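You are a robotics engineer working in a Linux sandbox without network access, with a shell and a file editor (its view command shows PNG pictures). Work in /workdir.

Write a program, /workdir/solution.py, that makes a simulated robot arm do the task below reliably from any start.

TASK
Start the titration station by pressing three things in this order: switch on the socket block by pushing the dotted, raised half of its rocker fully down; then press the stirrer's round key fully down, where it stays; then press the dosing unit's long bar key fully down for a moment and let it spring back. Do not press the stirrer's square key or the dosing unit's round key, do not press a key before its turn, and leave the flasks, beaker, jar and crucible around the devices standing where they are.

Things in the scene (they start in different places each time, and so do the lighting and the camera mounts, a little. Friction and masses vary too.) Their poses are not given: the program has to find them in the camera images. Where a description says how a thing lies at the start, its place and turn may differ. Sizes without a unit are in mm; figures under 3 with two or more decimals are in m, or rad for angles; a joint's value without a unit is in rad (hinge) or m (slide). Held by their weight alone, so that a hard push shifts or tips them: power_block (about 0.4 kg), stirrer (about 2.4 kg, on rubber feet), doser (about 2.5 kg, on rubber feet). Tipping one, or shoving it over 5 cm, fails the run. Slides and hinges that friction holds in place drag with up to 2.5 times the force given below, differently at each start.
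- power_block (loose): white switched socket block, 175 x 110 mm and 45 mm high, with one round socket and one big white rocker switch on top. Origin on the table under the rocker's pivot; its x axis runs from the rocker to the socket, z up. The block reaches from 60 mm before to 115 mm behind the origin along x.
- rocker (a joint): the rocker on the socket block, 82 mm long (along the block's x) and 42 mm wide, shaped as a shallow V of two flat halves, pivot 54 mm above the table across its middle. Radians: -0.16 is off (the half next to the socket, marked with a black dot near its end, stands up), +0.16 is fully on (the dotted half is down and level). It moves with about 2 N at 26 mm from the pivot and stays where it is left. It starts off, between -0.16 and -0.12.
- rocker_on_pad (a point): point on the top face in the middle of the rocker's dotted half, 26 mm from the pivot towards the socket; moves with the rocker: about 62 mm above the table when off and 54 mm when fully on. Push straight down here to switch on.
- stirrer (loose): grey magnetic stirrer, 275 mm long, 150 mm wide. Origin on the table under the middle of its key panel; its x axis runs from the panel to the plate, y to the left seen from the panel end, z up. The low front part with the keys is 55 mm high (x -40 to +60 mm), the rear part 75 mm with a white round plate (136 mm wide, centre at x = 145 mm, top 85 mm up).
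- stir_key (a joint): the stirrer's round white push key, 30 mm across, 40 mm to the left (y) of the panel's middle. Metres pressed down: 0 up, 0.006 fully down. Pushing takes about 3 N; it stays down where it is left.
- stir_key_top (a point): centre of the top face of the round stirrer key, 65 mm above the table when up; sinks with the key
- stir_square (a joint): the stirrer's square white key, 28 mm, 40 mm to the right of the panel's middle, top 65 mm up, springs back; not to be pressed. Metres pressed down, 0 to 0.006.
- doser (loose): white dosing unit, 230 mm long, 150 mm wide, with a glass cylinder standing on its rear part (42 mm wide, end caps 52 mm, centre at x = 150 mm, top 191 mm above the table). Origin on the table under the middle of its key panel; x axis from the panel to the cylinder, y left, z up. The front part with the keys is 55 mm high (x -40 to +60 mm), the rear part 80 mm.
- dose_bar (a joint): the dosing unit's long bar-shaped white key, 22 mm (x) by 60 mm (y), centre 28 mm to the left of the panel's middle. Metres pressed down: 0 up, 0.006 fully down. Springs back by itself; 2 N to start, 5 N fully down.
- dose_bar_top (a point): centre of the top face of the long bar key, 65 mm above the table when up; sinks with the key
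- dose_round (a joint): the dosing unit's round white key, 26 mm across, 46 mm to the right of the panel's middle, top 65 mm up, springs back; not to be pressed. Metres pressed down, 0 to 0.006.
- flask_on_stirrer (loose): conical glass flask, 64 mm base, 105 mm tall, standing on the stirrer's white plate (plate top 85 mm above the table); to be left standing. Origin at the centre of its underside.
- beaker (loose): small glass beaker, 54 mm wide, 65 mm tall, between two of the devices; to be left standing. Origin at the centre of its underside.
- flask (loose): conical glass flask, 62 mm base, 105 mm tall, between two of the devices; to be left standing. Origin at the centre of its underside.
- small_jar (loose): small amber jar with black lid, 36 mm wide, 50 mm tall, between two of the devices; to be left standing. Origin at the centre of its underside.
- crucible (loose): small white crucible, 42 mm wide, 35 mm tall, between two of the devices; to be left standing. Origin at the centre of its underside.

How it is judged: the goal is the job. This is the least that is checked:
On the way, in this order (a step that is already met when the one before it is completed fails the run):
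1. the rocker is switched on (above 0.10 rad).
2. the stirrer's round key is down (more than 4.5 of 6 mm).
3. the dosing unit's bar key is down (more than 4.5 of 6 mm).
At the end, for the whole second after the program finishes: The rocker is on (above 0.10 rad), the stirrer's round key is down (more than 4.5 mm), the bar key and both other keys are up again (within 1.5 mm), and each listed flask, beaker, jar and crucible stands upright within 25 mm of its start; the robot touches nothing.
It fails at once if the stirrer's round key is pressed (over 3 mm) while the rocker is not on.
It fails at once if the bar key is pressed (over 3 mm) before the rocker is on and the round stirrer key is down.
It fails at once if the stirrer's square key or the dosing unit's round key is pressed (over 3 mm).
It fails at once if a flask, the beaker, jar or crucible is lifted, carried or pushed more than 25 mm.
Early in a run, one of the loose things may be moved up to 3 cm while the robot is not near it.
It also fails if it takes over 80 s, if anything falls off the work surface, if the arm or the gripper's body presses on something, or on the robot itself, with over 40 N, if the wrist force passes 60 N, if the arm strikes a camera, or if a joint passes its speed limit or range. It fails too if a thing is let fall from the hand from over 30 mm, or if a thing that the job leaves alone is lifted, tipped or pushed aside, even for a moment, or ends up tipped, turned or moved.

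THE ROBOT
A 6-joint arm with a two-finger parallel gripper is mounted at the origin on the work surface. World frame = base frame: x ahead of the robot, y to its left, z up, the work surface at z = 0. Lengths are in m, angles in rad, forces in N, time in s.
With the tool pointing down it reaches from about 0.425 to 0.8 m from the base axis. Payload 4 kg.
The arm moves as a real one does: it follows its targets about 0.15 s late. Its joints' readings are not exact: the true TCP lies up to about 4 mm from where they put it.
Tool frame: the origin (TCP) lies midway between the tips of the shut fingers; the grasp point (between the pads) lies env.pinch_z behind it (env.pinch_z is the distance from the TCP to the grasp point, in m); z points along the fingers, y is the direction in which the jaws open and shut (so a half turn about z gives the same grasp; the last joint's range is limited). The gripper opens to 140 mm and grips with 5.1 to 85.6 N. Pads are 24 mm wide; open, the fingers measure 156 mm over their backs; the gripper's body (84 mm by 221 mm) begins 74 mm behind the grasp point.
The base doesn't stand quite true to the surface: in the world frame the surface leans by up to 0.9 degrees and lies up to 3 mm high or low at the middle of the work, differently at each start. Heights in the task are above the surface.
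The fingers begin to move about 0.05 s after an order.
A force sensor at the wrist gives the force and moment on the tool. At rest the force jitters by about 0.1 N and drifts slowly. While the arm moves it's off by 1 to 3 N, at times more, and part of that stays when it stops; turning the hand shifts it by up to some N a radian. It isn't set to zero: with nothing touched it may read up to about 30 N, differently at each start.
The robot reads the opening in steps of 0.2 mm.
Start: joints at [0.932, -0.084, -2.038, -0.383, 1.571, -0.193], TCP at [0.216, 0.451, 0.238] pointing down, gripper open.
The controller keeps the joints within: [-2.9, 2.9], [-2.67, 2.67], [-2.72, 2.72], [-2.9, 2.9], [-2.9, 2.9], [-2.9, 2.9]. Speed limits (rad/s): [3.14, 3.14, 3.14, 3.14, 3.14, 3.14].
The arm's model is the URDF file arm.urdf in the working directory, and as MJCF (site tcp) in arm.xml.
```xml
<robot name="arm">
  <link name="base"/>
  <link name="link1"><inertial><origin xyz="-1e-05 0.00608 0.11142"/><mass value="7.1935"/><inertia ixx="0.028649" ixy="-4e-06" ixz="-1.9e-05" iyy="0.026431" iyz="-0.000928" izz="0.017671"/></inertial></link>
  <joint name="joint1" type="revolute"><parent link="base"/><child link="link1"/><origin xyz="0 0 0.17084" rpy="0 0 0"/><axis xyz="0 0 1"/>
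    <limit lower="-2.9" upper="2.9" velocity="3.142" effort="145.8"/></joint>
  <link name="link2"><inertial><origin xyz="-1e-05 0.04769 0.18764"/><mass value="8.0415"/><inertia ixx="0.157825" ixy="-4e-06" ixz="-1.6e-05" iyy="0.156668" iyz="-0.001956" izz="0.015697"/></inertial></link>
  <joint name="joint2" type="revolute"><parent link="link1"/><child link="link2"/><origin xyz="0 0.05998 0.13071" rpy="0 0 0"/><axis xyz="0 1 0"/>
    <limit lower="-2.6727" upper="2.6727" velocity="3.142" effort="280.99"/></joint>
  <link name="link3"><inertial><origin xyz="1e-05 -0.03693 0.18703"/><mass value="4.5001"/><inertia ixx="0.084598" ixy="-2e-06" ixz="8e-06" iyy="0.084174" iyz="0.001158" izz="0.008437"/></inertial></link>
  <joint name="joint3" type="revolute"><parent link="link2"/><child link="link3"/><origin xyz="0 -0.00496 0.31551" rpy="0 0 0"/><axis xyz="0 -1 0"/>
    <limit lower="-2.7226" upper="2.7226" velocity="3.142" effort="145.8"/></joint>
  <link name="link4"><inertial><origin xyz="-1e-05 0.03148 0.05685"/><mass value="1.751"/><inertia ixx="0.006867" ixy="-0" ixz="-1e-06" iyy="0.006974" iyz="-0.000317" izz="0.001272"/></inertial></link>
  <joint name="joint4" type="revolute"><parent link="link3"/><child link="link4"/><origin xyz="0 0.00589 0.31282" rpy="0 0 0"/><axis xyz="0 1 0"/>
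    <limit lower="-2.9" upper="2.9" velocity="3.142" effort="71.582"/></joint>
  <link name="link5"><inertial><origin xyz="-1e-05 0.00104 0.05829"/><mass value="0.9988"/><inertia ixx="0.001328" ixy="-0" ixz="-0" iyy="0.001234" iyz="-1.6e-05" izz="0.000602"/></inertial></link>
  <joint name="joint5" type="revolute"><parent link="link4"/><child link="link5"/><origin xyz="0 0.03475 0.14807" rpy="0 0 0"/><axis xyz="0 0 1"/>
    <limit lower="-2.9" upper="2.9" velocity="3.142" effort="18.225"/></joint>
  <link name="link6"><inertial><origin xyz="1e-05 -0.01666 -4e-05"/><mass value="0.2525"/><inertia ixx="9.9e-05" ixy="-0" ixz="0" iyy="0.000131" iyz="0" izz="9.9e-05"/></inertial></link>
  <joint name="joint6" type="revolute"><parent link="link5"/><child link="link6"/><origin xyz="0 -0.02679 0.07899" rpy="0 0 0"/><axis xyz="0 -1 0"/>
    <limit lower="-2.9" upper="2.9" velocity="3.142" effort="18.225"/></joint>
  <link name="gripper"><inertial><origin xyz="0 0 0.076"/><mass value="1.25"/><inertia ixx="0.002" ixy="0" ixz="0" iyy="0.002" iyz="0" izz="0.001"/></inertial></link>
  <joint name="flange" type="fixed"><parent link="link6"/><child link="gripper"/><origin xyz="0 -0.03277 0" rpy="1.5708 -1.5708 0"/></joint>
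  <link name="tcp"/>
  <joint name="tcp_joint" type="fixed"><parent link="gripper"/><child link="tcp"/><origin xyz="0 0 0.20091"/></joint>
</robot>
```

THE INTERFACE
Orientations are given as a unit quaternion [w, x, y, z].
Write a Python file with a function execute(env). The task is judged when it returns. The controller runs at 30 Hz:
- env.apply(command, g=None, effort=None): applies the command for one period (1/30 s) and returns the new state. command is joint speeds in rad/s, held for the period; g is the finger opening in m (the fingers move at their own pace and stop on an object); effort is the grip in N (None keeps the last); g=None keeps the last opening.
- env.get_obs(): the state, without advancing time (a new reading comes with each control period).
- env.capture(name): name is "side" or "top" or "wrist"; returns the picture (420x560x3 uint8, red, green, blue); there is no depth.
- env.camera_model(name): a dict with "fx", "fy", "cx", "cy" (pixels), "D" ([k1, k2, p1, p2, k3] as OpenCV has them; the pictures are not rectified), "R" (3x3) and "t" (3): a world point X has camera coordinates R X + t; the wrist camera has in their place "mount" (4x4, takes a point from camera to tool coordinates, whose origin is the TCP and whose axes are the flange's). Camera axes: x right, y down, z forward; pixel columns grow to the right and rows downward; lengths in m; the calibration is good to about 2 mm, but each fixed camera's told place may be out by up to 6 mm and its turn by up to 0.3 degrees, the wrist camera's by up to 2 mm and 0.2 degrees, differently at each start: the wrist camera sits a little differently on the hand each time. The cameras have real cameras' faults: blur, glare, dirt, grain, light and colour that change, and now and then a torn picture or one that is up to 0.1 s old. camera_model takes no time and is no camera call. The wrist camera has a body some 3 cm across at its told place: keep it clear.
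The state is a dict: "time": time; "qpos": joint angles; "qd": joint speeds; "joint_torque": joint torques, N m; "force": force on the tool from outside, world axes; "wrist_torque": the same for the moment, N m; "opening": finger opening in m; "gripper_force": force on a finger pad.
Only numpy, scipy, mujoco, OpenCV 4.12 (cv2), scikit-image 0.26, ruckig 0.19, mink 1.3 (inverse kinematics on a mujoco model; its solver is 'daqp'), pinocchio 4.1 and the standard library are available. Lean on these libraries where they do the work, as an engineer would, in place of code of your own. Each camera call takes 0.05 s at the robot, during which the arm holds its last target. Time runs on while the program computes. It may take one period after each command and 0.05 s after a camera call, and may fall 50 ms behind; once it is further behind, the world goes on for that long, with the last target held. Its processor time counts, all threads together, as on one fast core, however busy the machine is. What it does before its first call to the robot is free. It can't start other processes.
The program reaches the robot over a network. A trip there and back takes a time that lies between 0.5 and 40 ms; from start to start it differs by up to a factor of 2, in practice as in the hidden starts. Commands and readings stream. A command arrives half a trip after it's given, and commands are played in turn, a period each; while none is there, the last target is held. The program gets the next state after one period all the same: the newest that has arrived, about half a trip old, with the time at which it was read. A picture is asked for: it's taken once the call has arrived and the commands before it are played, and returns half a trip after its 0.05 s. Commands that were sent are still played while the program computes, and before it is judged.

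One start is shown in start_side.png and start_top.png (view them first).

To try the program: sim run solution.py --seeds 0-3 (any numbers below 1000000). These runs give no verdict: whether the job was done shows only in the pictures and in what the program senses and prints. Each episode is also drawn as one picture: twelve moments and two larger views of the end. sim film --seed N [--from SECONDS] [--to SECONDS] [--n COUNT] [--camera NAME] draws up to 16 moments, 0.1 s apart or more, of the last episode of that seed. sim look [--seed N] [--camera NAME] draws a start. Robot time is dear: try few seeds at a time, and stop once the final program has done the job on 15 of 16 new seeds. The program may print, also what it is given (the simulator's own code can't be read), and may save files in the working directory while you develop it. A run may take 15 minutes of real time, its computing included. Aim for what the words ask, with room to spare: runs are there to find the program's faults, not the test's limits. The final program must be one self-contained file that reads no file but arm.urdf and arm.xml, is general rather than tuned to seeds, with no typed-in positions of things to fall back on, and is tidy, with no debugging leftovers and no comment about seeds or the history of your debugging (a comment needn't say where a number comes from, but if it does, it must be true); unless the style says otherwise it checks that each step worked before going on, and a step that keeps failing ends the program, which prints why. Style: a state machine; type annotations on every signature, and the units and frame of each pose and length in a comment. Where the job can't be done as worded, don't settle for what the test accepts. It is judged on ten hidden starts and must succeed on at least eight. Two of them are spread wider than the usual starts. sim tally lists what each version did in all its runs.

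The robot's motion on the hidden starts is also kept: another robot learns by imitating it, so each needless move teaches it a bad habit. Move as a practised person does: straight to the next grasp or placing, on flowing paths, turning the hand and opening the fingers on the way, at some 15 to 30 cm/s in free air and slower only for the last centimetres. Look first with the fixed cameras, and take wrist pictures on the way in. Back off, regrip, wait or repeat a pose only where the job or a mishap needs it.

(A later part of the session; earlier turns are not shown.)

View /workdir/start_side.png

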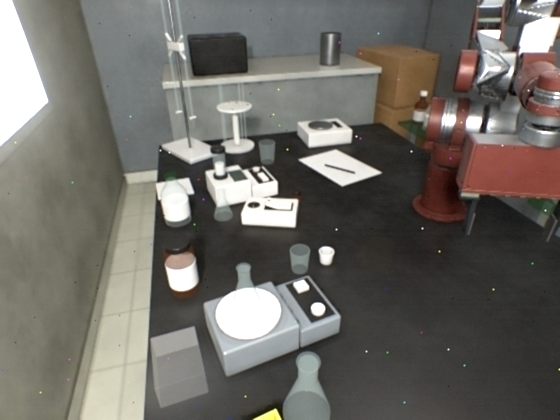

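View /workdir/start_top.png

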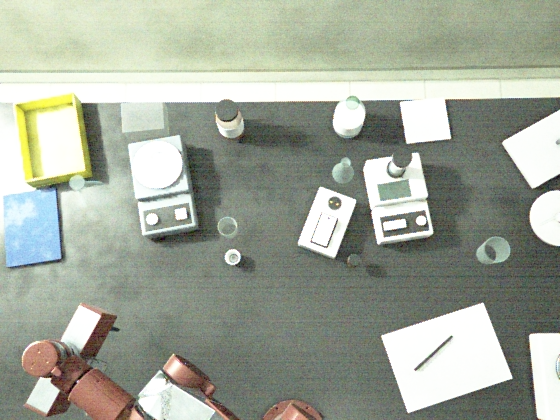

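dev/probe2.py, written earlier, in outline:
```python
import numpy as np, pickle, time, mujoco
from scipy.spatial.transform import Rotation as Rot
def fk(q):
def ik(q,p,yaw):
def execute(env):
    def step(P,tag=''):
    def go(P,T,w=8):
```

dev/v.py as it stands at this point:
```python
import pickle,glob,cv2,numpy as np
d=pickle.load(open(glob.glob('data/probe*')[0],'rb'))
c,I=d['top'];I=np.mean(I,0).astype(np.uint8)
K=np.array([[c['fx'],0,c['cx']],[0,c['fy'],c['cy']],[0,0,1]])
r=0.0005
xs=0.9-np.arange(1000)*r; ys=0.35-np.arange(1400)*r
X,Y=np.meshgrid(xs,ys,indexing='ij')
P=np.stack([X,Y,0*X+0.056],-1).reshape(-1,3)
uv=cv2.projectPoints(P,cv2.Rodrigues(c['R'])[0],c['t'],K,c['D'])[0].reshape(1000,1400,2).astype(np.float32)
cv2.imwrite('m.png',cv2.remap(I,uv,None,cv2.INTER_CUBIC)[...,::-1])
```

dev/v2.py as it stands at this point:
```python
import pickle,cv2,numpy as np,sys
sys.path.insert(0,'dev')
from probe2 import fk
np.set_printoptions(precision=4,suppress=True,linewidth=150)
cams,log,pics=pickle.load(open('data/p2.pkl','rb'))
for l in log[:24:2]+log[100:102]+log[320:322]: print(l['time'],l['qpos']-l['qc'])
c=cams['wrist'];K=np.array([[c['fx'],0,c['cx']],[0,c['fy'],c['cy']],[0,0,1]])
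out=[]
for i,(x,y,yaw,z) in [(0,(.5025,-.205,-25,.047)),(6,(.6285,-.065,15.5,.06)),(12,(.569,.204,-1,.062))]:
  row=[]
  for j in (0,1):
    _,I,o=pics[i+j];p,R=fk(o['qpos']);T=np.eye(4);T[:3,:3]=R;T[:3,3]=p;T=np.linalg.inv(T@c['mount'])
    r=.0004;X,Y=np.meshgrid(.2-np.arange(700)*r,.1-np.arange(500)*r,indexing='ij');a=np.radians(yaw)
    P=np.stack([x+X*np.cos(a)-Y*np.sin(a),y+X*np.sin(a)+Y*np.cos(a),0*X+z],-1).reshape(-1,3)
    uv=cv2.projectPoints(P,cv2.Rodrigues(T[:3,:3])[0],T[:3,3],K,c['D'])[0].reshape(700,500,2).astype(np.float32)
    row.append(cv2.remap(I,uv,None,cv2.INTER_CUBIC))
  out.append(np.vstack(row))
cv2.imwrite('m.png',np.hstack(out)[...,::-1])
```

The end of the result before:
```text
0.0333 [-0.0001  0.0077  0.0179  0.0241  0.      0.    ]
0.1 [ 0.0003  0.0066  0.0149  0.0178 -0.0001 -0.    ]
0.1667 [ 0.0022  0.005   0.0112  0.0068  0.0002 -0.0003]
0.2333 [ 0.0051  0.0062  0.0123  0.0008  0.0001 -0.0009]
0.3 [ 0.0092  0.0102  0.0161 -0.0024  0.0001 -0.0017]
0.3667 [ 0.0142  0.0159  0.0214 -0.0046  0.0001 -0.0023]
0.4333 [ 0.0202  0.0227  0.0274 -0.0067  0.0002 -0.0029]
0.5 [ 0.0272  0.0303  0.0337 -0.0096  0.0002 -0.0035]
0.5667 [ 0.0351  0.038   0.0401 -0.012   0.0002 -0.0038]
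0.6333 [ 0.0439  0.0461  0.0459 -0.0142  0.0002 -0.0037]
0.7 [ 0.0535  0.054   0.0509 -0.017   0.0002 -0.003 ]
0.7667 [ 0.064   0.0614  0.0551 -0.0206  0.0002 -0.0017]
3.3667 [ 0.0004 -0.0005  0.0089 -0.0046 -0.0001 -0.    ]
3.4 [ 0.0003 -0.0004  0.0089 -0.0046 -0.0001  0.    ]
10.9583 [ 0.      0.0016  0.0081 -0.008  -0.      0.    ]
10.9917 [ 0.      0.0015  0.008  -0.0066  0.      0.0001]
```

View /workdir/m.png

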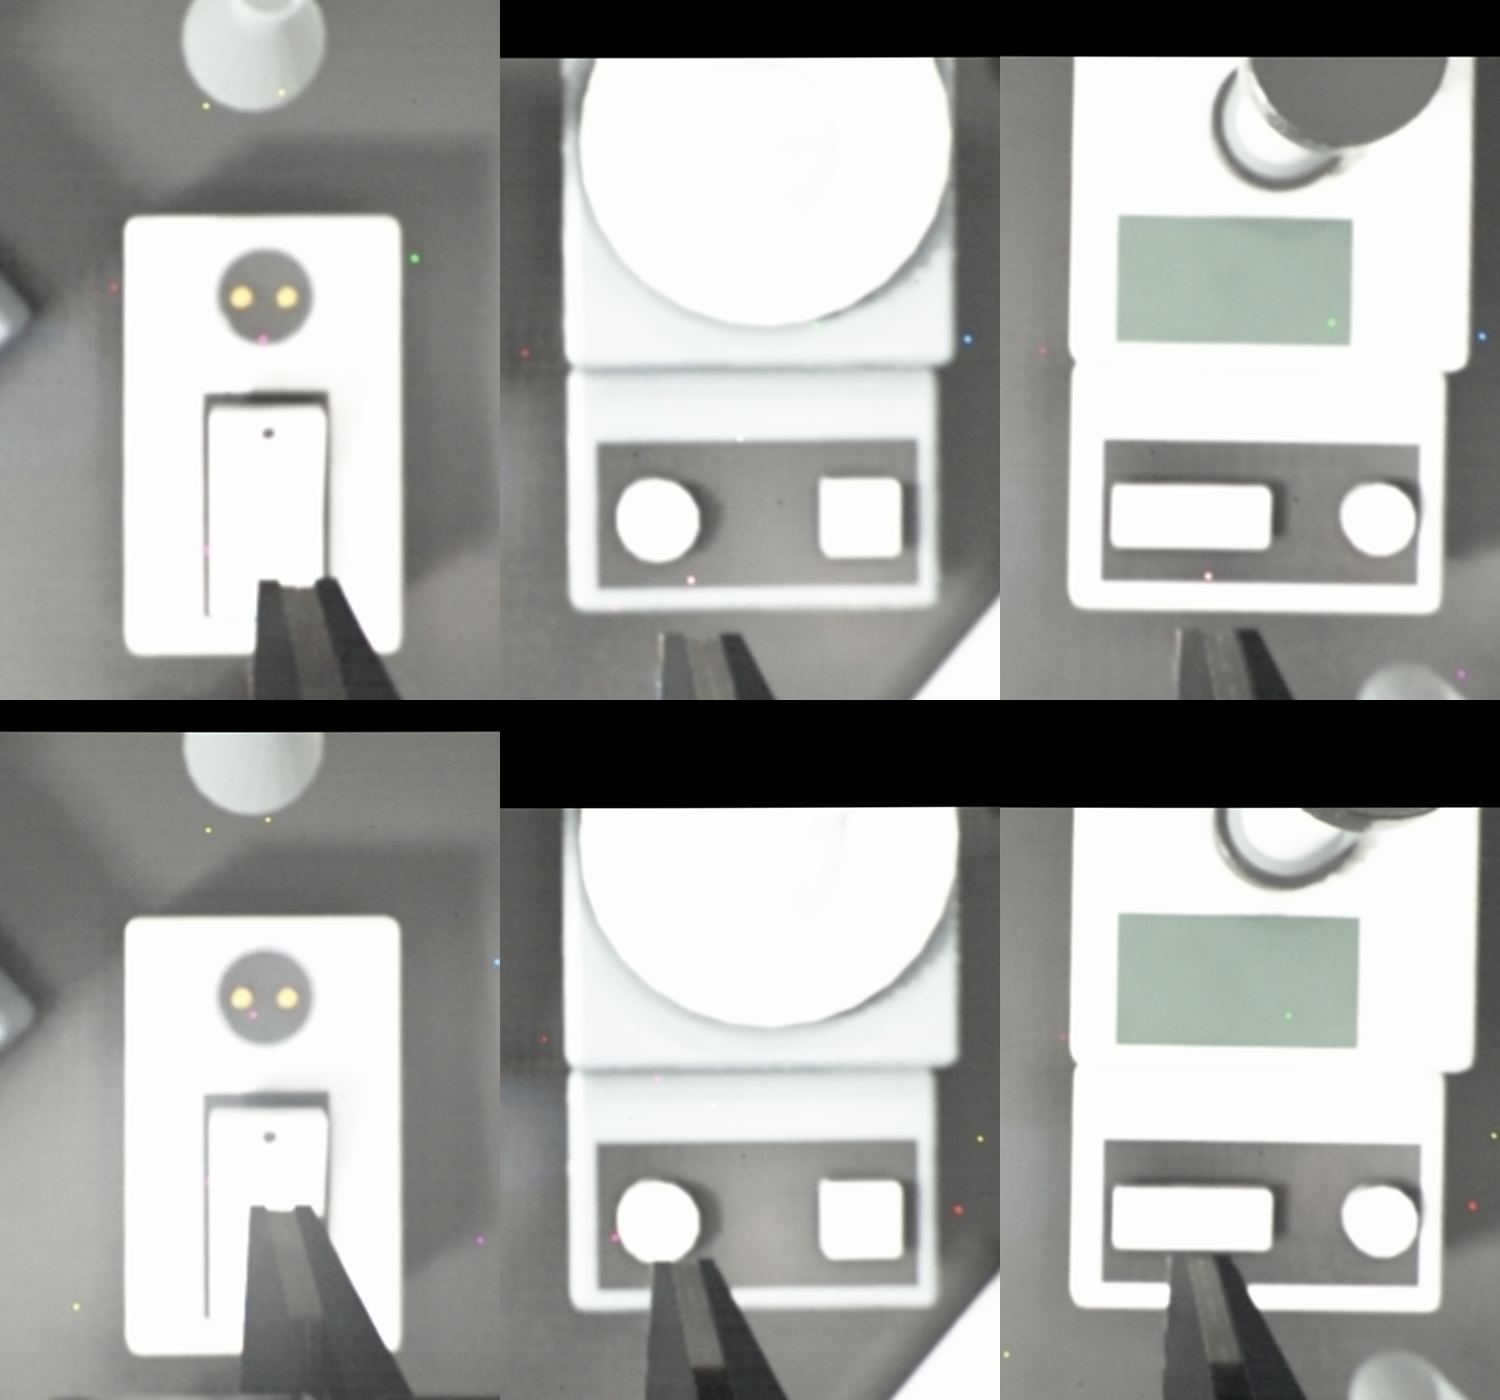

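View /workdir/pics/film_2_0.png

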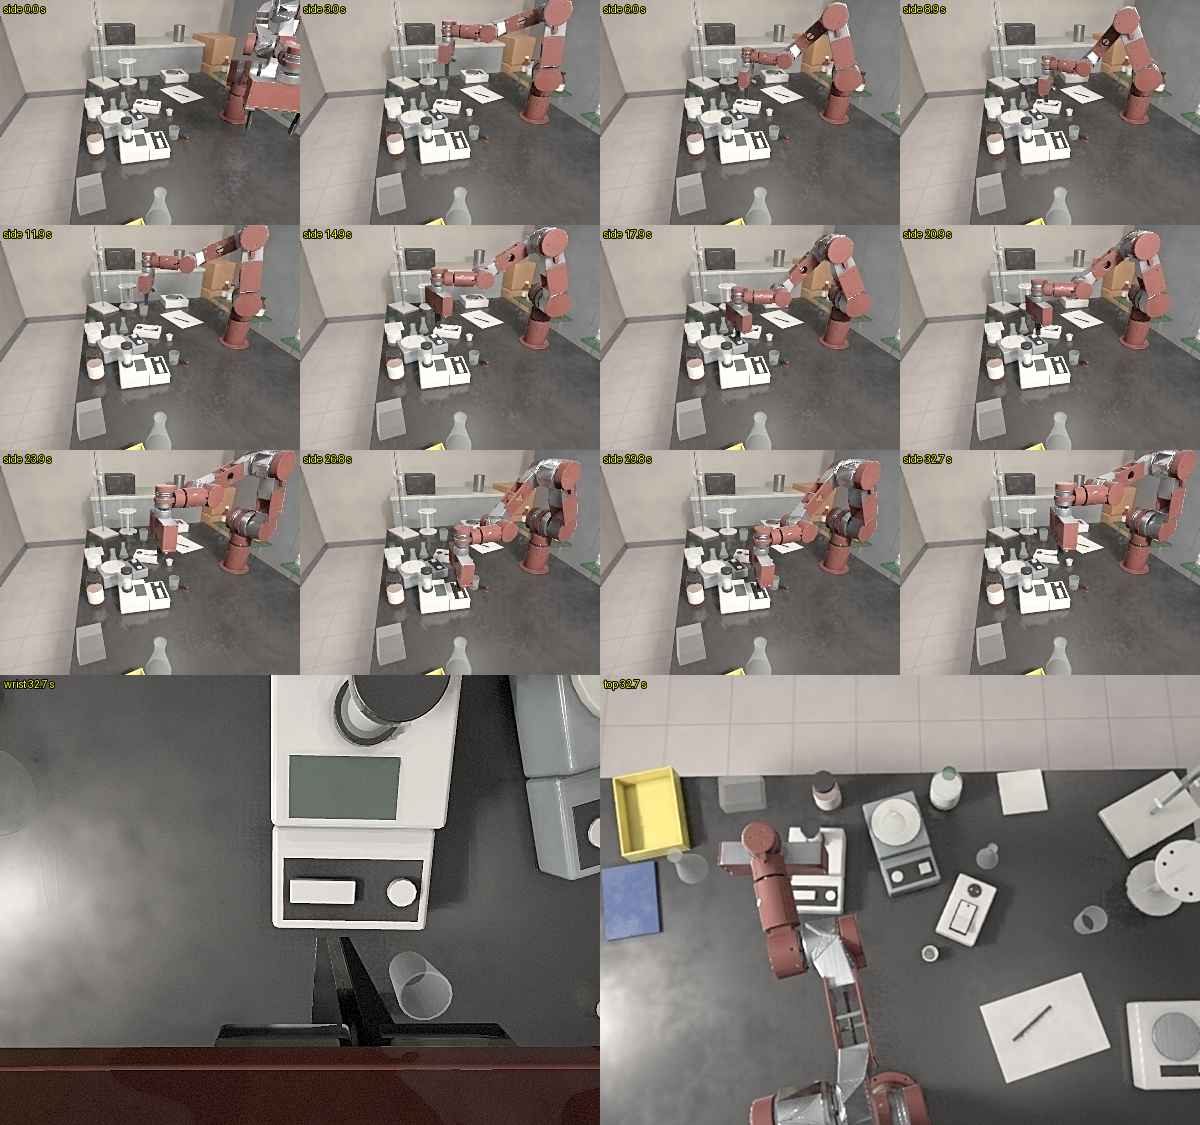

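```bash
cd /workdir; mkdir -p data/look; time (for s in $(seq 0 79); do f=$(sim look --seed $s --camera top | sed 's/picture: //'); cp $f data/look/top_$s.png; done); sim tally
python - <<'E'
import pickle,glob,numpy as np,cv2
d=pickle.load(open(glob.glob('data/probe*')[0],'rb'))
def ray(n,uv):
    c=d[n][0];K=np.array([[c['fx'],0,c['cx']],[0,c['fy'],c['cy']],[0,0,1]])
    x=cv2.undistortPoints(np.array([[uv]],float),K,c['D'])[0,0];return -c['R'].T@c['t'],c['R'].T@np.r_[x,1]
o,r=ray('top',(87,193));print(o-r*o[2]/r[2])
o,r=ray('top',(68,181));o2,r2=ray('side',(299,358))
s=np.linalg.lstsq(np.c_[r,-r2],o2-o,rcond=None)[0];print(o+r*s[0],o2+r2*s[1])
E
```

```text
version 1, dev/probe.py: 1 runs, on seeds 0; peak wrist force 0 N, highest fall 0 mm, largest shift of a thing to be left alone 0 mm
version 2, dev/probe2.py: 1 runs, on seeds 0; peak wrist force 28 N, highest fall 0 mm, largest shift of a thing to be left alone 1 mm
The program as it stands hasn't run.
[0.67224021 0.56555449 0.        ]
[0.66189925 0.55813028 0.15531121] [0.65958807 0.55926487 0.15507085]

real	8m59.323s
user	0m6.741s
sys	0m3.066s
```

```bash
cd /workdir; cat > solution.py <<'E'
"""Start the titration station: rocker on, stirrer key down, a tap on the dosing bar.

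The top camera finds the three devices by matching edge models of them. The shut fingers then
travel to each key on one arc, the wrist camera corrects the aim on the way down, and the key is
pressed under force control. A press counts when the key gave way and then met its end stop.

Units are m, rad, N and s. Frames:
  world   the robot's base: x ahead, y left, z up
  device  origin on the table under the rocker's pivot or the middle of the key panel, x towards
          the device's rear, y left, z up
  tool    origin at the TCP, z along the fingers, the wrist camera on the +x side
A "pose" is [x, y, z, yaw] in the world frame. For a device it places the device frame; for the
hand it places the TCP, fingers pointing down, with yaw the heading of the tool's x axis.
"""
from __future__ import annotations

from dataclasses import dataclass
from enum import Enum, auto
from itertools import product
from typing import Any, Callable, Iterator

import cv2
import mink
import mujoco
import numpy as np
import ruckig
from scipy.interpolate import BSpline
from scipy.ndimage import map_coordinates
from scipy.optimize import least_squares

Array = np.ndarray

DT = 1 / 30                 # s, control period
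TIME_LIMIT = 70.0           # s, no new attempt starts after this
ATTEMPTS = 3                # tries at a step before giving up

# Heights of the TCP, m, world z.
LIFT_Z = 0.115              # rise straight up to here, above the loose glassware
CRUISE_Z = 0.185            # travel height
HIGH_Z = 0.230              # travel height over the tall parts; also for a wide look
AIM_Z = 0.140               # the aiming picture is taken here on the way down
CONFIRM_Z = 0.092           # the confirming picture is taken here
FINISH_Z = 0.130            # where the hand ends

# Speeds of the TCP, m/s.
CRUISE_SPEED = 0.28
AIM_SPEED = 0.12
TOUCH_SPEED = 0.030         # until the key is felt
PUSH_SPEED = 0.012          # from there to the end stop

# Forces, N, world z, above the reading in free air.
TOUCH_FORCE = 1.0
STOP_FORCE = 11.0           # more than any key's drag, so only an end stop gives it

# Clearances, m.
MIN_REACH = 0.45            # distance from the base axis that travel keeps
BODY_HALF = np.array([0.042, 0.111])    # the gripper body's half size along tool x and y
TALL_RADIUS = 0.026         # the dosing cylinder's caps; the stirrer flask's neck is slimmer
BODY_MARGIN = 0.045         # wanted between the gripper's body and a tall part
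OVERFLY_RANGE = 0.10        # a path this near a tall part's axis is flown at HIGH_Z

# Vision.
CELL = 0.004                # m, grid of the coarse search
SURVEY_SCORE = 0.30         # least edge score (-1 to 1) of a device in the top picture
WRIST_SCORE = 0.55          # the same in a wrist picture
AIM_TOLERANCE = 0.005       # m, horizontal, between the TCP's target and the key as last seen


class StepFailed(Exception):
    """A step of the job could not be done."""


# ---------------------------------------------------------------------------------------------
# Device models

def rot_z(yaw: float) -> Array:
    """3x3 rotation by yaw (rad) about z."""
    c, s = np.cos(yaw), np.sin(yaw)
    return np.array([[c, -s, 0.0], [s, c, 0.0], [0.0, 0.0, 1.0]])


def to_world(pose: Array, points: Array) -> Array:
    """Points (m, device frame) of a device at pose, in the world frame."""
    return points @ rot_z(pose[3]).T + pose[:3]


# An edge sample is a row [x, y, z, nx, ny, nz]: a point (m, device frame) on the border between
# a dark and a bright area, and the unit normal towards the bright one.
EDGE_STEP = 0.005           # m between samples
BRIGHT, DARK = 1.0, -1.0    # the inside of a shape, against its surroundings


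def rectangle(x0: float, x1: float, y0: float, y1: float, z: float, inside: float,
              sides: str = "fblr") -> Array:
    """Edge samples on the front, back, left and right of a level rectangle (m, device frame)."""
    xs = np.arange(x0 + EDGE_STEP, x1 - EDGE_STEP / 2, EDGE_STEP)
    ys = np.arange(y0 + EDGE_STEP, y1 - EDGE_STEP / 2, EDGE_STEP)
    edges = {"f": [(x0, y, z, inside, 0, 0) for y in ys],
             "b": [(x1, y, z, -inside, 0, 0) for y in ys],
             "l": [(x, y1, z, 0, -inside, 0) for x in xs],
             "r": [(x, y0, z, 0, inside, 0) for x in xs]}
    return np.array([row for side in sides for row in edges[side]])


def circle(x: float, y: float, radius: float, z: float, inside: float,
           step: float = EDGE_STEP) -> Array:
    """Edge samples on a level circle (m, device frame)."""
    angle = np.linspace(0, 2 * np.pi, int(2 * np.pi * radius / step), endpoint=False)
    outward = np.column_stack([np.cos(angle), np.sin(angle), np.zeros_like(angle)])
    return np.hstack([[x, y, z] + radius * outward, -inside * outward])


@dataclass(frozen=True, eq=False)
class Device:
    """What a device looks like and how its key is pressed. Lengths in m, device frame."""
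    name: str
    layers: tuple[Array, ...]   # edge samples, grouped by similar height
    centre: Array               # middle of the housing
    tall_part: Array | None     # foot of the axis of a part that reaches about 0.19 high
    key: Array                  # the point to press, with the key up
    key_down_z: float           # height of that point with the key fully down
    least_travel: float         # how far the fingers must feel the key give way
    hold: float                 # s at the end stop

    @property
    def edges(self) -> Array:
        """All edge samples."""
        return np.vstack(self.layers)


KEY_PANEL = rectangle(-0.030, 0.030, -0.065, 0.065, 0.056, DARK)

POWER_BLOCK = Device(
    "socket block",
    (np.vstack([rectangle(-0.060, 0.115, -0.055, 0.055, 0.043, BRIGHT),     # housing
                circle(0.083, 0.0, 0.020, 0.046, DARK, EDGE_STEP / 2),      # socket
                rectangle(-0.046, 0.046, -0.026, 0.026, 0.046, DARK)]),),   # rocker's frame
    centre=np.array([0.028, 0.0, 0.0]), tall_part=None,
    key=np.array([0.026, 0.0, 0.062]), key_down_z=0.054, least_travel=0.006, hold=0.0)

STIRRER = Device(
    "stirrer",
    (np.vstack([KEY_PANEL,
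                circle(0.0, 0.040, 0.015, 0.064, BRIGHT, EDGE_STEP / 2),    # round key
                rectangle(-0.014, 0.014, -0.054, -0.026, 0.064, BRIGHT),    # square key
                rectangle(-0.039, 0.060, -0.074, 0.074, 0.052, BRIGHT, "flr")]),
     circle(0.145, 0.0, 0.068, 0.085, BRIGHT)),                             # plate
    centre=np.array([0.098, 0.0, 0.0]), tall_part=np.array([0.145, 0.0, 0.0]),
    key=np.array([0.0, 0.040, 0.065]), key_down_z=0.059, least_travel=0.0035, hold=0.0)

DOSER = Device(
    "dosing unit",
    (np.vstack([KEY_PANEL,
                rectangle(-0.011, 0.011, -0.002, 0.058, 0.064, BRIGHT),     # bar key
                circle(0.0, -0.046, 0.013, 0.064, BRIGHT),                  # round key
                rectangle(-0.039, 0.060, -0.074, 0.074, 0.052, BRIGHT, "flr")]),
     np.vstack([rectangle(0.070, 0.120, -0.030, 0.060, 0.081, DARK),        # display
                rectangle(0.060, 0.190, -0.074, 0.074, 0.077, BRIGHT, "lr")])),
    centre=np.array([0.075, 0.0, 0.0]), tall_part=np.array([0.150, 0.0, 0.0]),
    key=np.array([0.0, 0.028, 0.065]), key_down_z=0.059, least_travel=0.0035, hold=0.2)

SEQUENCE = (POWER_BLOCK, STIRRER, DOSER)


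# ---------------------------------------------------------------------------------------------
# Vision

# Convex parts of the hand that hide the scene from the wrist camera (m, tool frame): the shut
# fingers, and the body with the finger rails.
HAND_PARTS = (
    np.array([(x * i, y * j, z) for x, y, z in ((0.015, 0.013, 0.003), (0.020, 0.024, -0.080))
              for i, j in product((-1, 1), repeat=2)]),
    np.array([(x, y, -0.080) for x, y in product((-0.044, 0.044), (-0.111, 0.111))]))


@dataclass
class Sighting:
    """A device found in a picture."""
    pose: Array     # of the device, world frame
    score: float    # how well the model's edges lie on the picture's, -1 to 1


class View:
    """A picture and the camera that took it."""

    def __init__(self, picture: Array, model: dict[str, Any], from_world: Array) -> None:
        """from_world (4x4, m) takes points from the world frame to the camera's."""
        self.grey = picture.astype(np.float32).mean(axis=2)
        self.matrix = np.array([[model["fx"], 0, model["cx"]],
                                [0, model["fy"], model["cy"]], [0, 0, 1.0]])
        self.distortion = np.asarray(model["D"], float)
        self.from_world = from_world
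        self.usable = np.zeros(self.grey.shape, np.uint8)
        self.usable[4:-4, 4:-4] = 1
        smooth = cv2.GaussianBlur(self.grey, (0, 0), 0.8)
        self.gradient = [cv2.Sobel(smooth, cv2.CV_32F, dx, 1 - dx, scale=1 / 8) for dx in (1, 0)]
        self.grain = 1.0 + 2.5 * float(np.median(np.hypot(*(g[::4, ::4] for g in self.gradient))))

    def project(self, points: Array) -> Array:
        """Pixels (column, row) of points (m, world frame)."""
        local = points @ self.from_world[:3, :3].T + self.from_world[:3, 3]
        none = np.zeros(3)
        return cv2.projectPoints(local, none, none, self.matrix, self.distortion)[0][:, 0]

    def hide(self, corners: Array) -> None:
        """Ignore what lies behind a convex body with these corners (m, world frame)."""
        outline = cv2.convexHull(self.project(corners).round().astype(np.int32))
        cv2.fillConvexPoly(self.usable, outline, 0)

    def edge_field(self, corner: Array, size: tuple[int, int], z: float) -> Array:
        """Brightness slopes, saturating at length 1, on a grid of CELL in the world plane at z.

        The grid starts at corner (m, world x and y); its columns run along x, its rows along y.
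        """
        plane = self.from_world[:3] @ np.array([[CELL, 0, corner[0]], [0, CELL, corner[1]],
                                                [0, 0, z], [0, 0, 1]])
        maps = cv2.initUndistortRectifyMap(self.matrix, self.distortion, np.linalg.inv(plane),
                                           np.eye(3), size, cv2.CV_32FC1)
        cell_pixels = CELL * self.matrix[0, 0] / (plane @ [size[0] / 2, size[1] / 2, 1])[2]
        smooth = cv2.GaussianBlur(self.grey, (0, 0), 0.45 * cell_pixels)
        flat = cv2.remap(smooth, *maps, cv2.INTER_LINEAR, borderMode=cv2.BORDER_REPLICATE)
        slope = np.dstack([cv2.Sobel(flat, cv2.CV_32F, dx, 1 - dx, scale=1 / 8) for dx in (1, 0)])
        length = np.sqrt((slope ** 2).sum(axis=2) + (1.5 * self.grain) ** 2)
        return slope * (cv2.remap(self.usable, *maps, cv2.INTER_NEAREST) / length)[..., None]

    def search(self, device: Device, low: Array, high: Array, yaws: Array,
               count: int) -> list[Array]:
        """The best few rough poses with the origin between low and high (m, world x and y)."""
        offsets = np.array([(device.edges[:, :3] @ rot_z(yaw).T)[:, :2] for yaw in yaws])
        least = offsets.min(axis=(0, 1)) - CELL
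        stencil = np.ceil((offsets.max(axis=(0, 1)) - least) / CELL).astype(int) + 1
        places = np.ceil((high - low) / CELL).astype(int) + 1
        size = tuple(int(n) for n in places + stencil - 1)
        scores = np.zeros((len(yaws), places[1], places[0]), np.float32)
        for layer in device.layers:
            field = self.edge_field(low + least, size, float(layer[:, 2].mean()))
            for score, yaw in zip(scores, yaws):
                turn = rot_z(yaw)[:2].T
                cells = ((layer[:, :3] @ turn - least) / CELL).round().astype(int)
                template = np.zeros((stencil[1], stencil[0], 2), np.float32)
                np.add.at(template, (cells[:, 1], cells[:, 0]), layer[:, 3:] @ turn)
                score += cv2.matchTemplate(field, template, cv2.TM_CCORR)
        poses = []
        for _ in range(count):
            k, row, column = np.unravel_index(scores.argmax(), scores.shape)
            poses.append(np.array([low[0] + column * CELL, low[1] + row * CELL, 0.0, yaws[k]]))
            scores[:, max(row - 12, 0):row + 13, max(column - 12, 0):column + 13] = -np.inf
        return poses

    def visible_edges(self, edges: Array, pose: Array) -> tuple[Array, Array, Array]:
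        """The edge samples in sight of a device at pose, with their pixels and picture normals."""
        pixels = self.project(to_world(pose, edges[:, :3]))
        along = np.cross(edges[:, 3:], [0.0, 0.0, 1.0])
        tangent = self.project(to_world(pose, edges[:, :3] + 0.001 * along)) - pixels
        normals = np.column_stack([tangent[:, 1], -tangent[:, 0]])
        normals /= np.linalg.norm(normals, axis=1, keepdims=True)
        seen = map_coordinates(self.usable, pixels.T[::-1], order=0) > 0
        return edges[seen], pixels[seen], normals[seen]

    def slopes_across(self, pixels: Array, normals: Array, reach: float) -> tuple[Array, ...]:
        """Shifts along the normals (pixels, up to reach), and the slope and its length at each."""
        shifts = np.arange(-reach, reach + 0.01, 0.25)
        where = (pixels[:, None] + shifts[:, None] * normals[:, None]).astype(np.float32)
        gx, gy = (cv2.remap(g, where, None, cv2.INTER_CUBIC) for g in self.gradient)
        return shifts, gx * normals[:, :1] + gy * normals[:, 1:], np.hypot(gx, gy)

    def refine(self, device: Device, pose: Array, reaches: tuple[float, ...],
               z_spread: float) -> Sighting:
        """Pull the model's edges onto the picture's, looking reaches (pixels) far in turn.

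        z_spread (m) says how far the device's origin may lie from world z = 0. A fifth unknown
        takes up the pixels by which bright areas bleed into dark ones.
        """
        state = np.append(pose, 0.0)
        for reach in reaches:
            edges, pixels, normals = self.visible_edges(device.edges, state[:4])
            if len(edges) < 0.35 * len(device.edges):
                return Sighting(pose, -1.0)
            pixels = pixels - state[4] * normals
            shifts, slope, _ = self.slopes_across(pixels, normals, reach)
            found = pixels + shifts[slope.argmax(axis=1), None] * normals
            weight = np.clip(slope.max(axis=1) / (2 * self.grain), 0.0, 1.0)

            def residuals(x: Array) -> Array:
                miss = ((self.project(to_world(x[:4], edges[:, :3])) - found) * normals).sum(axis=1)
                return np.append(weight * (miss - x[4]), [x[2] / z_spread, x[4]])

            state = least_squares(residuals, state, loss="soft_l1", f_scale=0.5, max_nfev=4,
                                  x_scale=[0.001, 0.001, 0.003, 0.01, 1.0]).x
        _, pixels, normals = self.visible_edges(device.edges, state[:4])
        if len(pixels) == 0:
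            return Sighting(pose, -1.0)
        _, slope, length = self.slopes_across(pixels - state[4] * normals, normals, 0.5)
        return Sighting(state[:4], float((slope / np.hypot(length, self.grain)).max(axis=1).mean()))


def find_devices(view: View) -> dict[Device, Sighting]:
    """The best sighting of each device within the arm's reach, no two in the same place."""
    low, high = np.array([0.30, -0.62]), np.array([0.82, 0.62])     # m, world x and y
    yaws = np.radians(np.arange(-78, 79, 6))
    options = [[view.refine(device, pose, (3.0, 1.5), z_spread=0.0005)
                for pose in view.search(device, low, high, yaws, count=3)] for device in SEQUENCE]

    def merit(choice: tuple[Sighting, ...]) -> float:
        centres = [to_world(s.pose, d.centre) for d, s in zip(SEQUENCE, choice)]
        clashes = sum(np.linalg.norm(centres[i] - centres[i - 1]) < 0.11 for i in range(3))
        return sum(s.score for s in choice) - clashes

    return dict(zip(SEQUENCE, max(product(*options), key=merit)))


def find_near(view: View, device: Device, guess: Array, radius: float) -> Sighting:
    """The device in a wrist picture, within radius (m) of the guessed pose."""
    yaws = guess[3] + np.radians(np.arange(-12, 13, 4))
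    rough = view.search(device, guess[:2] - radius, guess[:2] + radius, yaws, count=1)[0]
    return view.refine(device, rough, (8.0, 4.0, 2.0), z_spread=0.01)
E
cat > dev/tv.py <<'E'
import sys,pickle,glob,time,cv2,numpy as np
sys.path[:0]=['.','dev']
from solution import *
from probe2 import fk
cv2.setNumThreads(1)
np.set_printoptions(precision=4,suppress=True,linewidth=150)
def draw(I,v,d,s,k=1):
    e,p,n=v.visible_edges(d.edges,s.pose)
    for a in p: cv2.circle(I,tuple(((a+.5)*k-.5).round().astype(int)),k//2,{POWER_BLOCK:(255,0,0),STIRRER:(0,200,0),DOSER:(0,80,255)}[d],-1)
def top_view(I,c):
    T=np.eye(4);T[:3,:3]=c['R'];T[:3,3]=c['t'];return View(I,c,T)
if __name__=='__main__':
    d=pickle.load(open(glob.glob('data/probe*')[0],'rb'))
    t=time.time();v=top_view(d['top'][1][0],d['top'][0]);F=find_devices(v);print(time.time()-t)
    for k,s in F.items():print(k.name,s)
    cams,log,pics=pickle.load(open('data/p2.pkl','rb'));out=[]
    for i,dev in zip((0,6,12),SEQUENCE):
        col=[]
        for j in (0,1,2,3):
            _,I,o=pics[i+j];p,R=fk(o['qpos']);T=np.eye(4);T[:3,:3]=R;T[:3,3]=p
            t=time.time();v=View(I,cams['wrist'],np.linalg.inv(T@cams['wrist']['mount']))
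            for h in HAND_PARTS:v.hide(h@R.T+p)
            s=find_near(v,dev,F[dev].pose+[.02,-.02,0,.1],.05);print(dev.name,j,s,time.time()-t)
            I=I.copy();I[v.usable==0]//=2;I=cv2.resize(I,None,fx=2,fy=2);draw(I,v,dev,s,2)
            if j in(1,3):col.append(I[:,380:1040])
        out.append(np.vstack(col))
    cv2.imwrite('m.png',np.hstack(out)[...,::-1])
E
OMP_NUM_THREADS=1 python dev/tv.py
```

View /workdir/m.png

```text
2.1890134811401367
socket block Sighting(pose=array([ 0.5028, -0.2046,  0.0015, -0.4402]), score=0.939488522107081)
stirrer Sighting(pose=array([ 0.6288, -0.064 , -0.    ,  0.2723]), score=0.9944889614110417)
dosing unit Sighting(pose=array([ 0.5685,  0.2049, -0.    , -0.038 ]), score=0.9930084127442067)
socket block 0 Sighting(pose=array([ 0.4986, -0.2093,  0.0004, -0.4344]), score=0.9331800879815897) 0.07599139213562012
socket block 1 Sighting(pose=array([ 0.4981, -0.2093, -0.0017, -0.435 ]), score=0.9174297739718354) 0.06524348258972168
socket block 2 Sighting(pose=array([ 0.4978, -0.2094, -0.002 , -0.4341]), score=0.9771133682944074) 0.06418681144714355
socket block 3 Sighting(pose=array([ 0.4977, -0.2094, -0.0023, -0.4365]), score=0.986774448383) 0.05936002731323242
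stirrer 0 Sighting(pose=array([ 0.6239, -0.0685,  0.0037,  0.2776]), score=0.9886687775531025) 0.08873343467712402
stirrer 1 Sighting(pose=array([ 0.6236, -0.0686,  0.0023,  0.2762]), score=0.9886027713997603) 0.09334206581115723
stirrer 2 Sighting(pose=array([ 0.6226, -0.0677,  0.0023,  0.2758]), score=0.9171791206179183) 0.07890486717224121
stirrer 3 Sighting(pose=array([ 0.6228, -0.066 ,  0.    ,  0.2326]), score=-1.0) 0.0543057918548584
dosing unit 0 Sighting(pose=array([ 0.563 ,  0.2003,  0.0032, -0.0345]), score=0.973022348141029) 0.09953427314758301
dosing unit 1 Sighting(pose=array([ 0.562 ,  0.2   ,  0.0034, -0.0352]), score=0.958071930907593) 0.09284257888793945
dosing unit 2 Sighting(pose=array([ 0.5606,  0.201 ,  0.0065, -0.0427]), score=0.8237728127993172) 0.08043599128723145
dosing unit 3 Sighting(pose=array([ 0.5607,  0.1994,  0.0048, -0.0376]), score=0.7759812202335381) 0.08748078346252441
```

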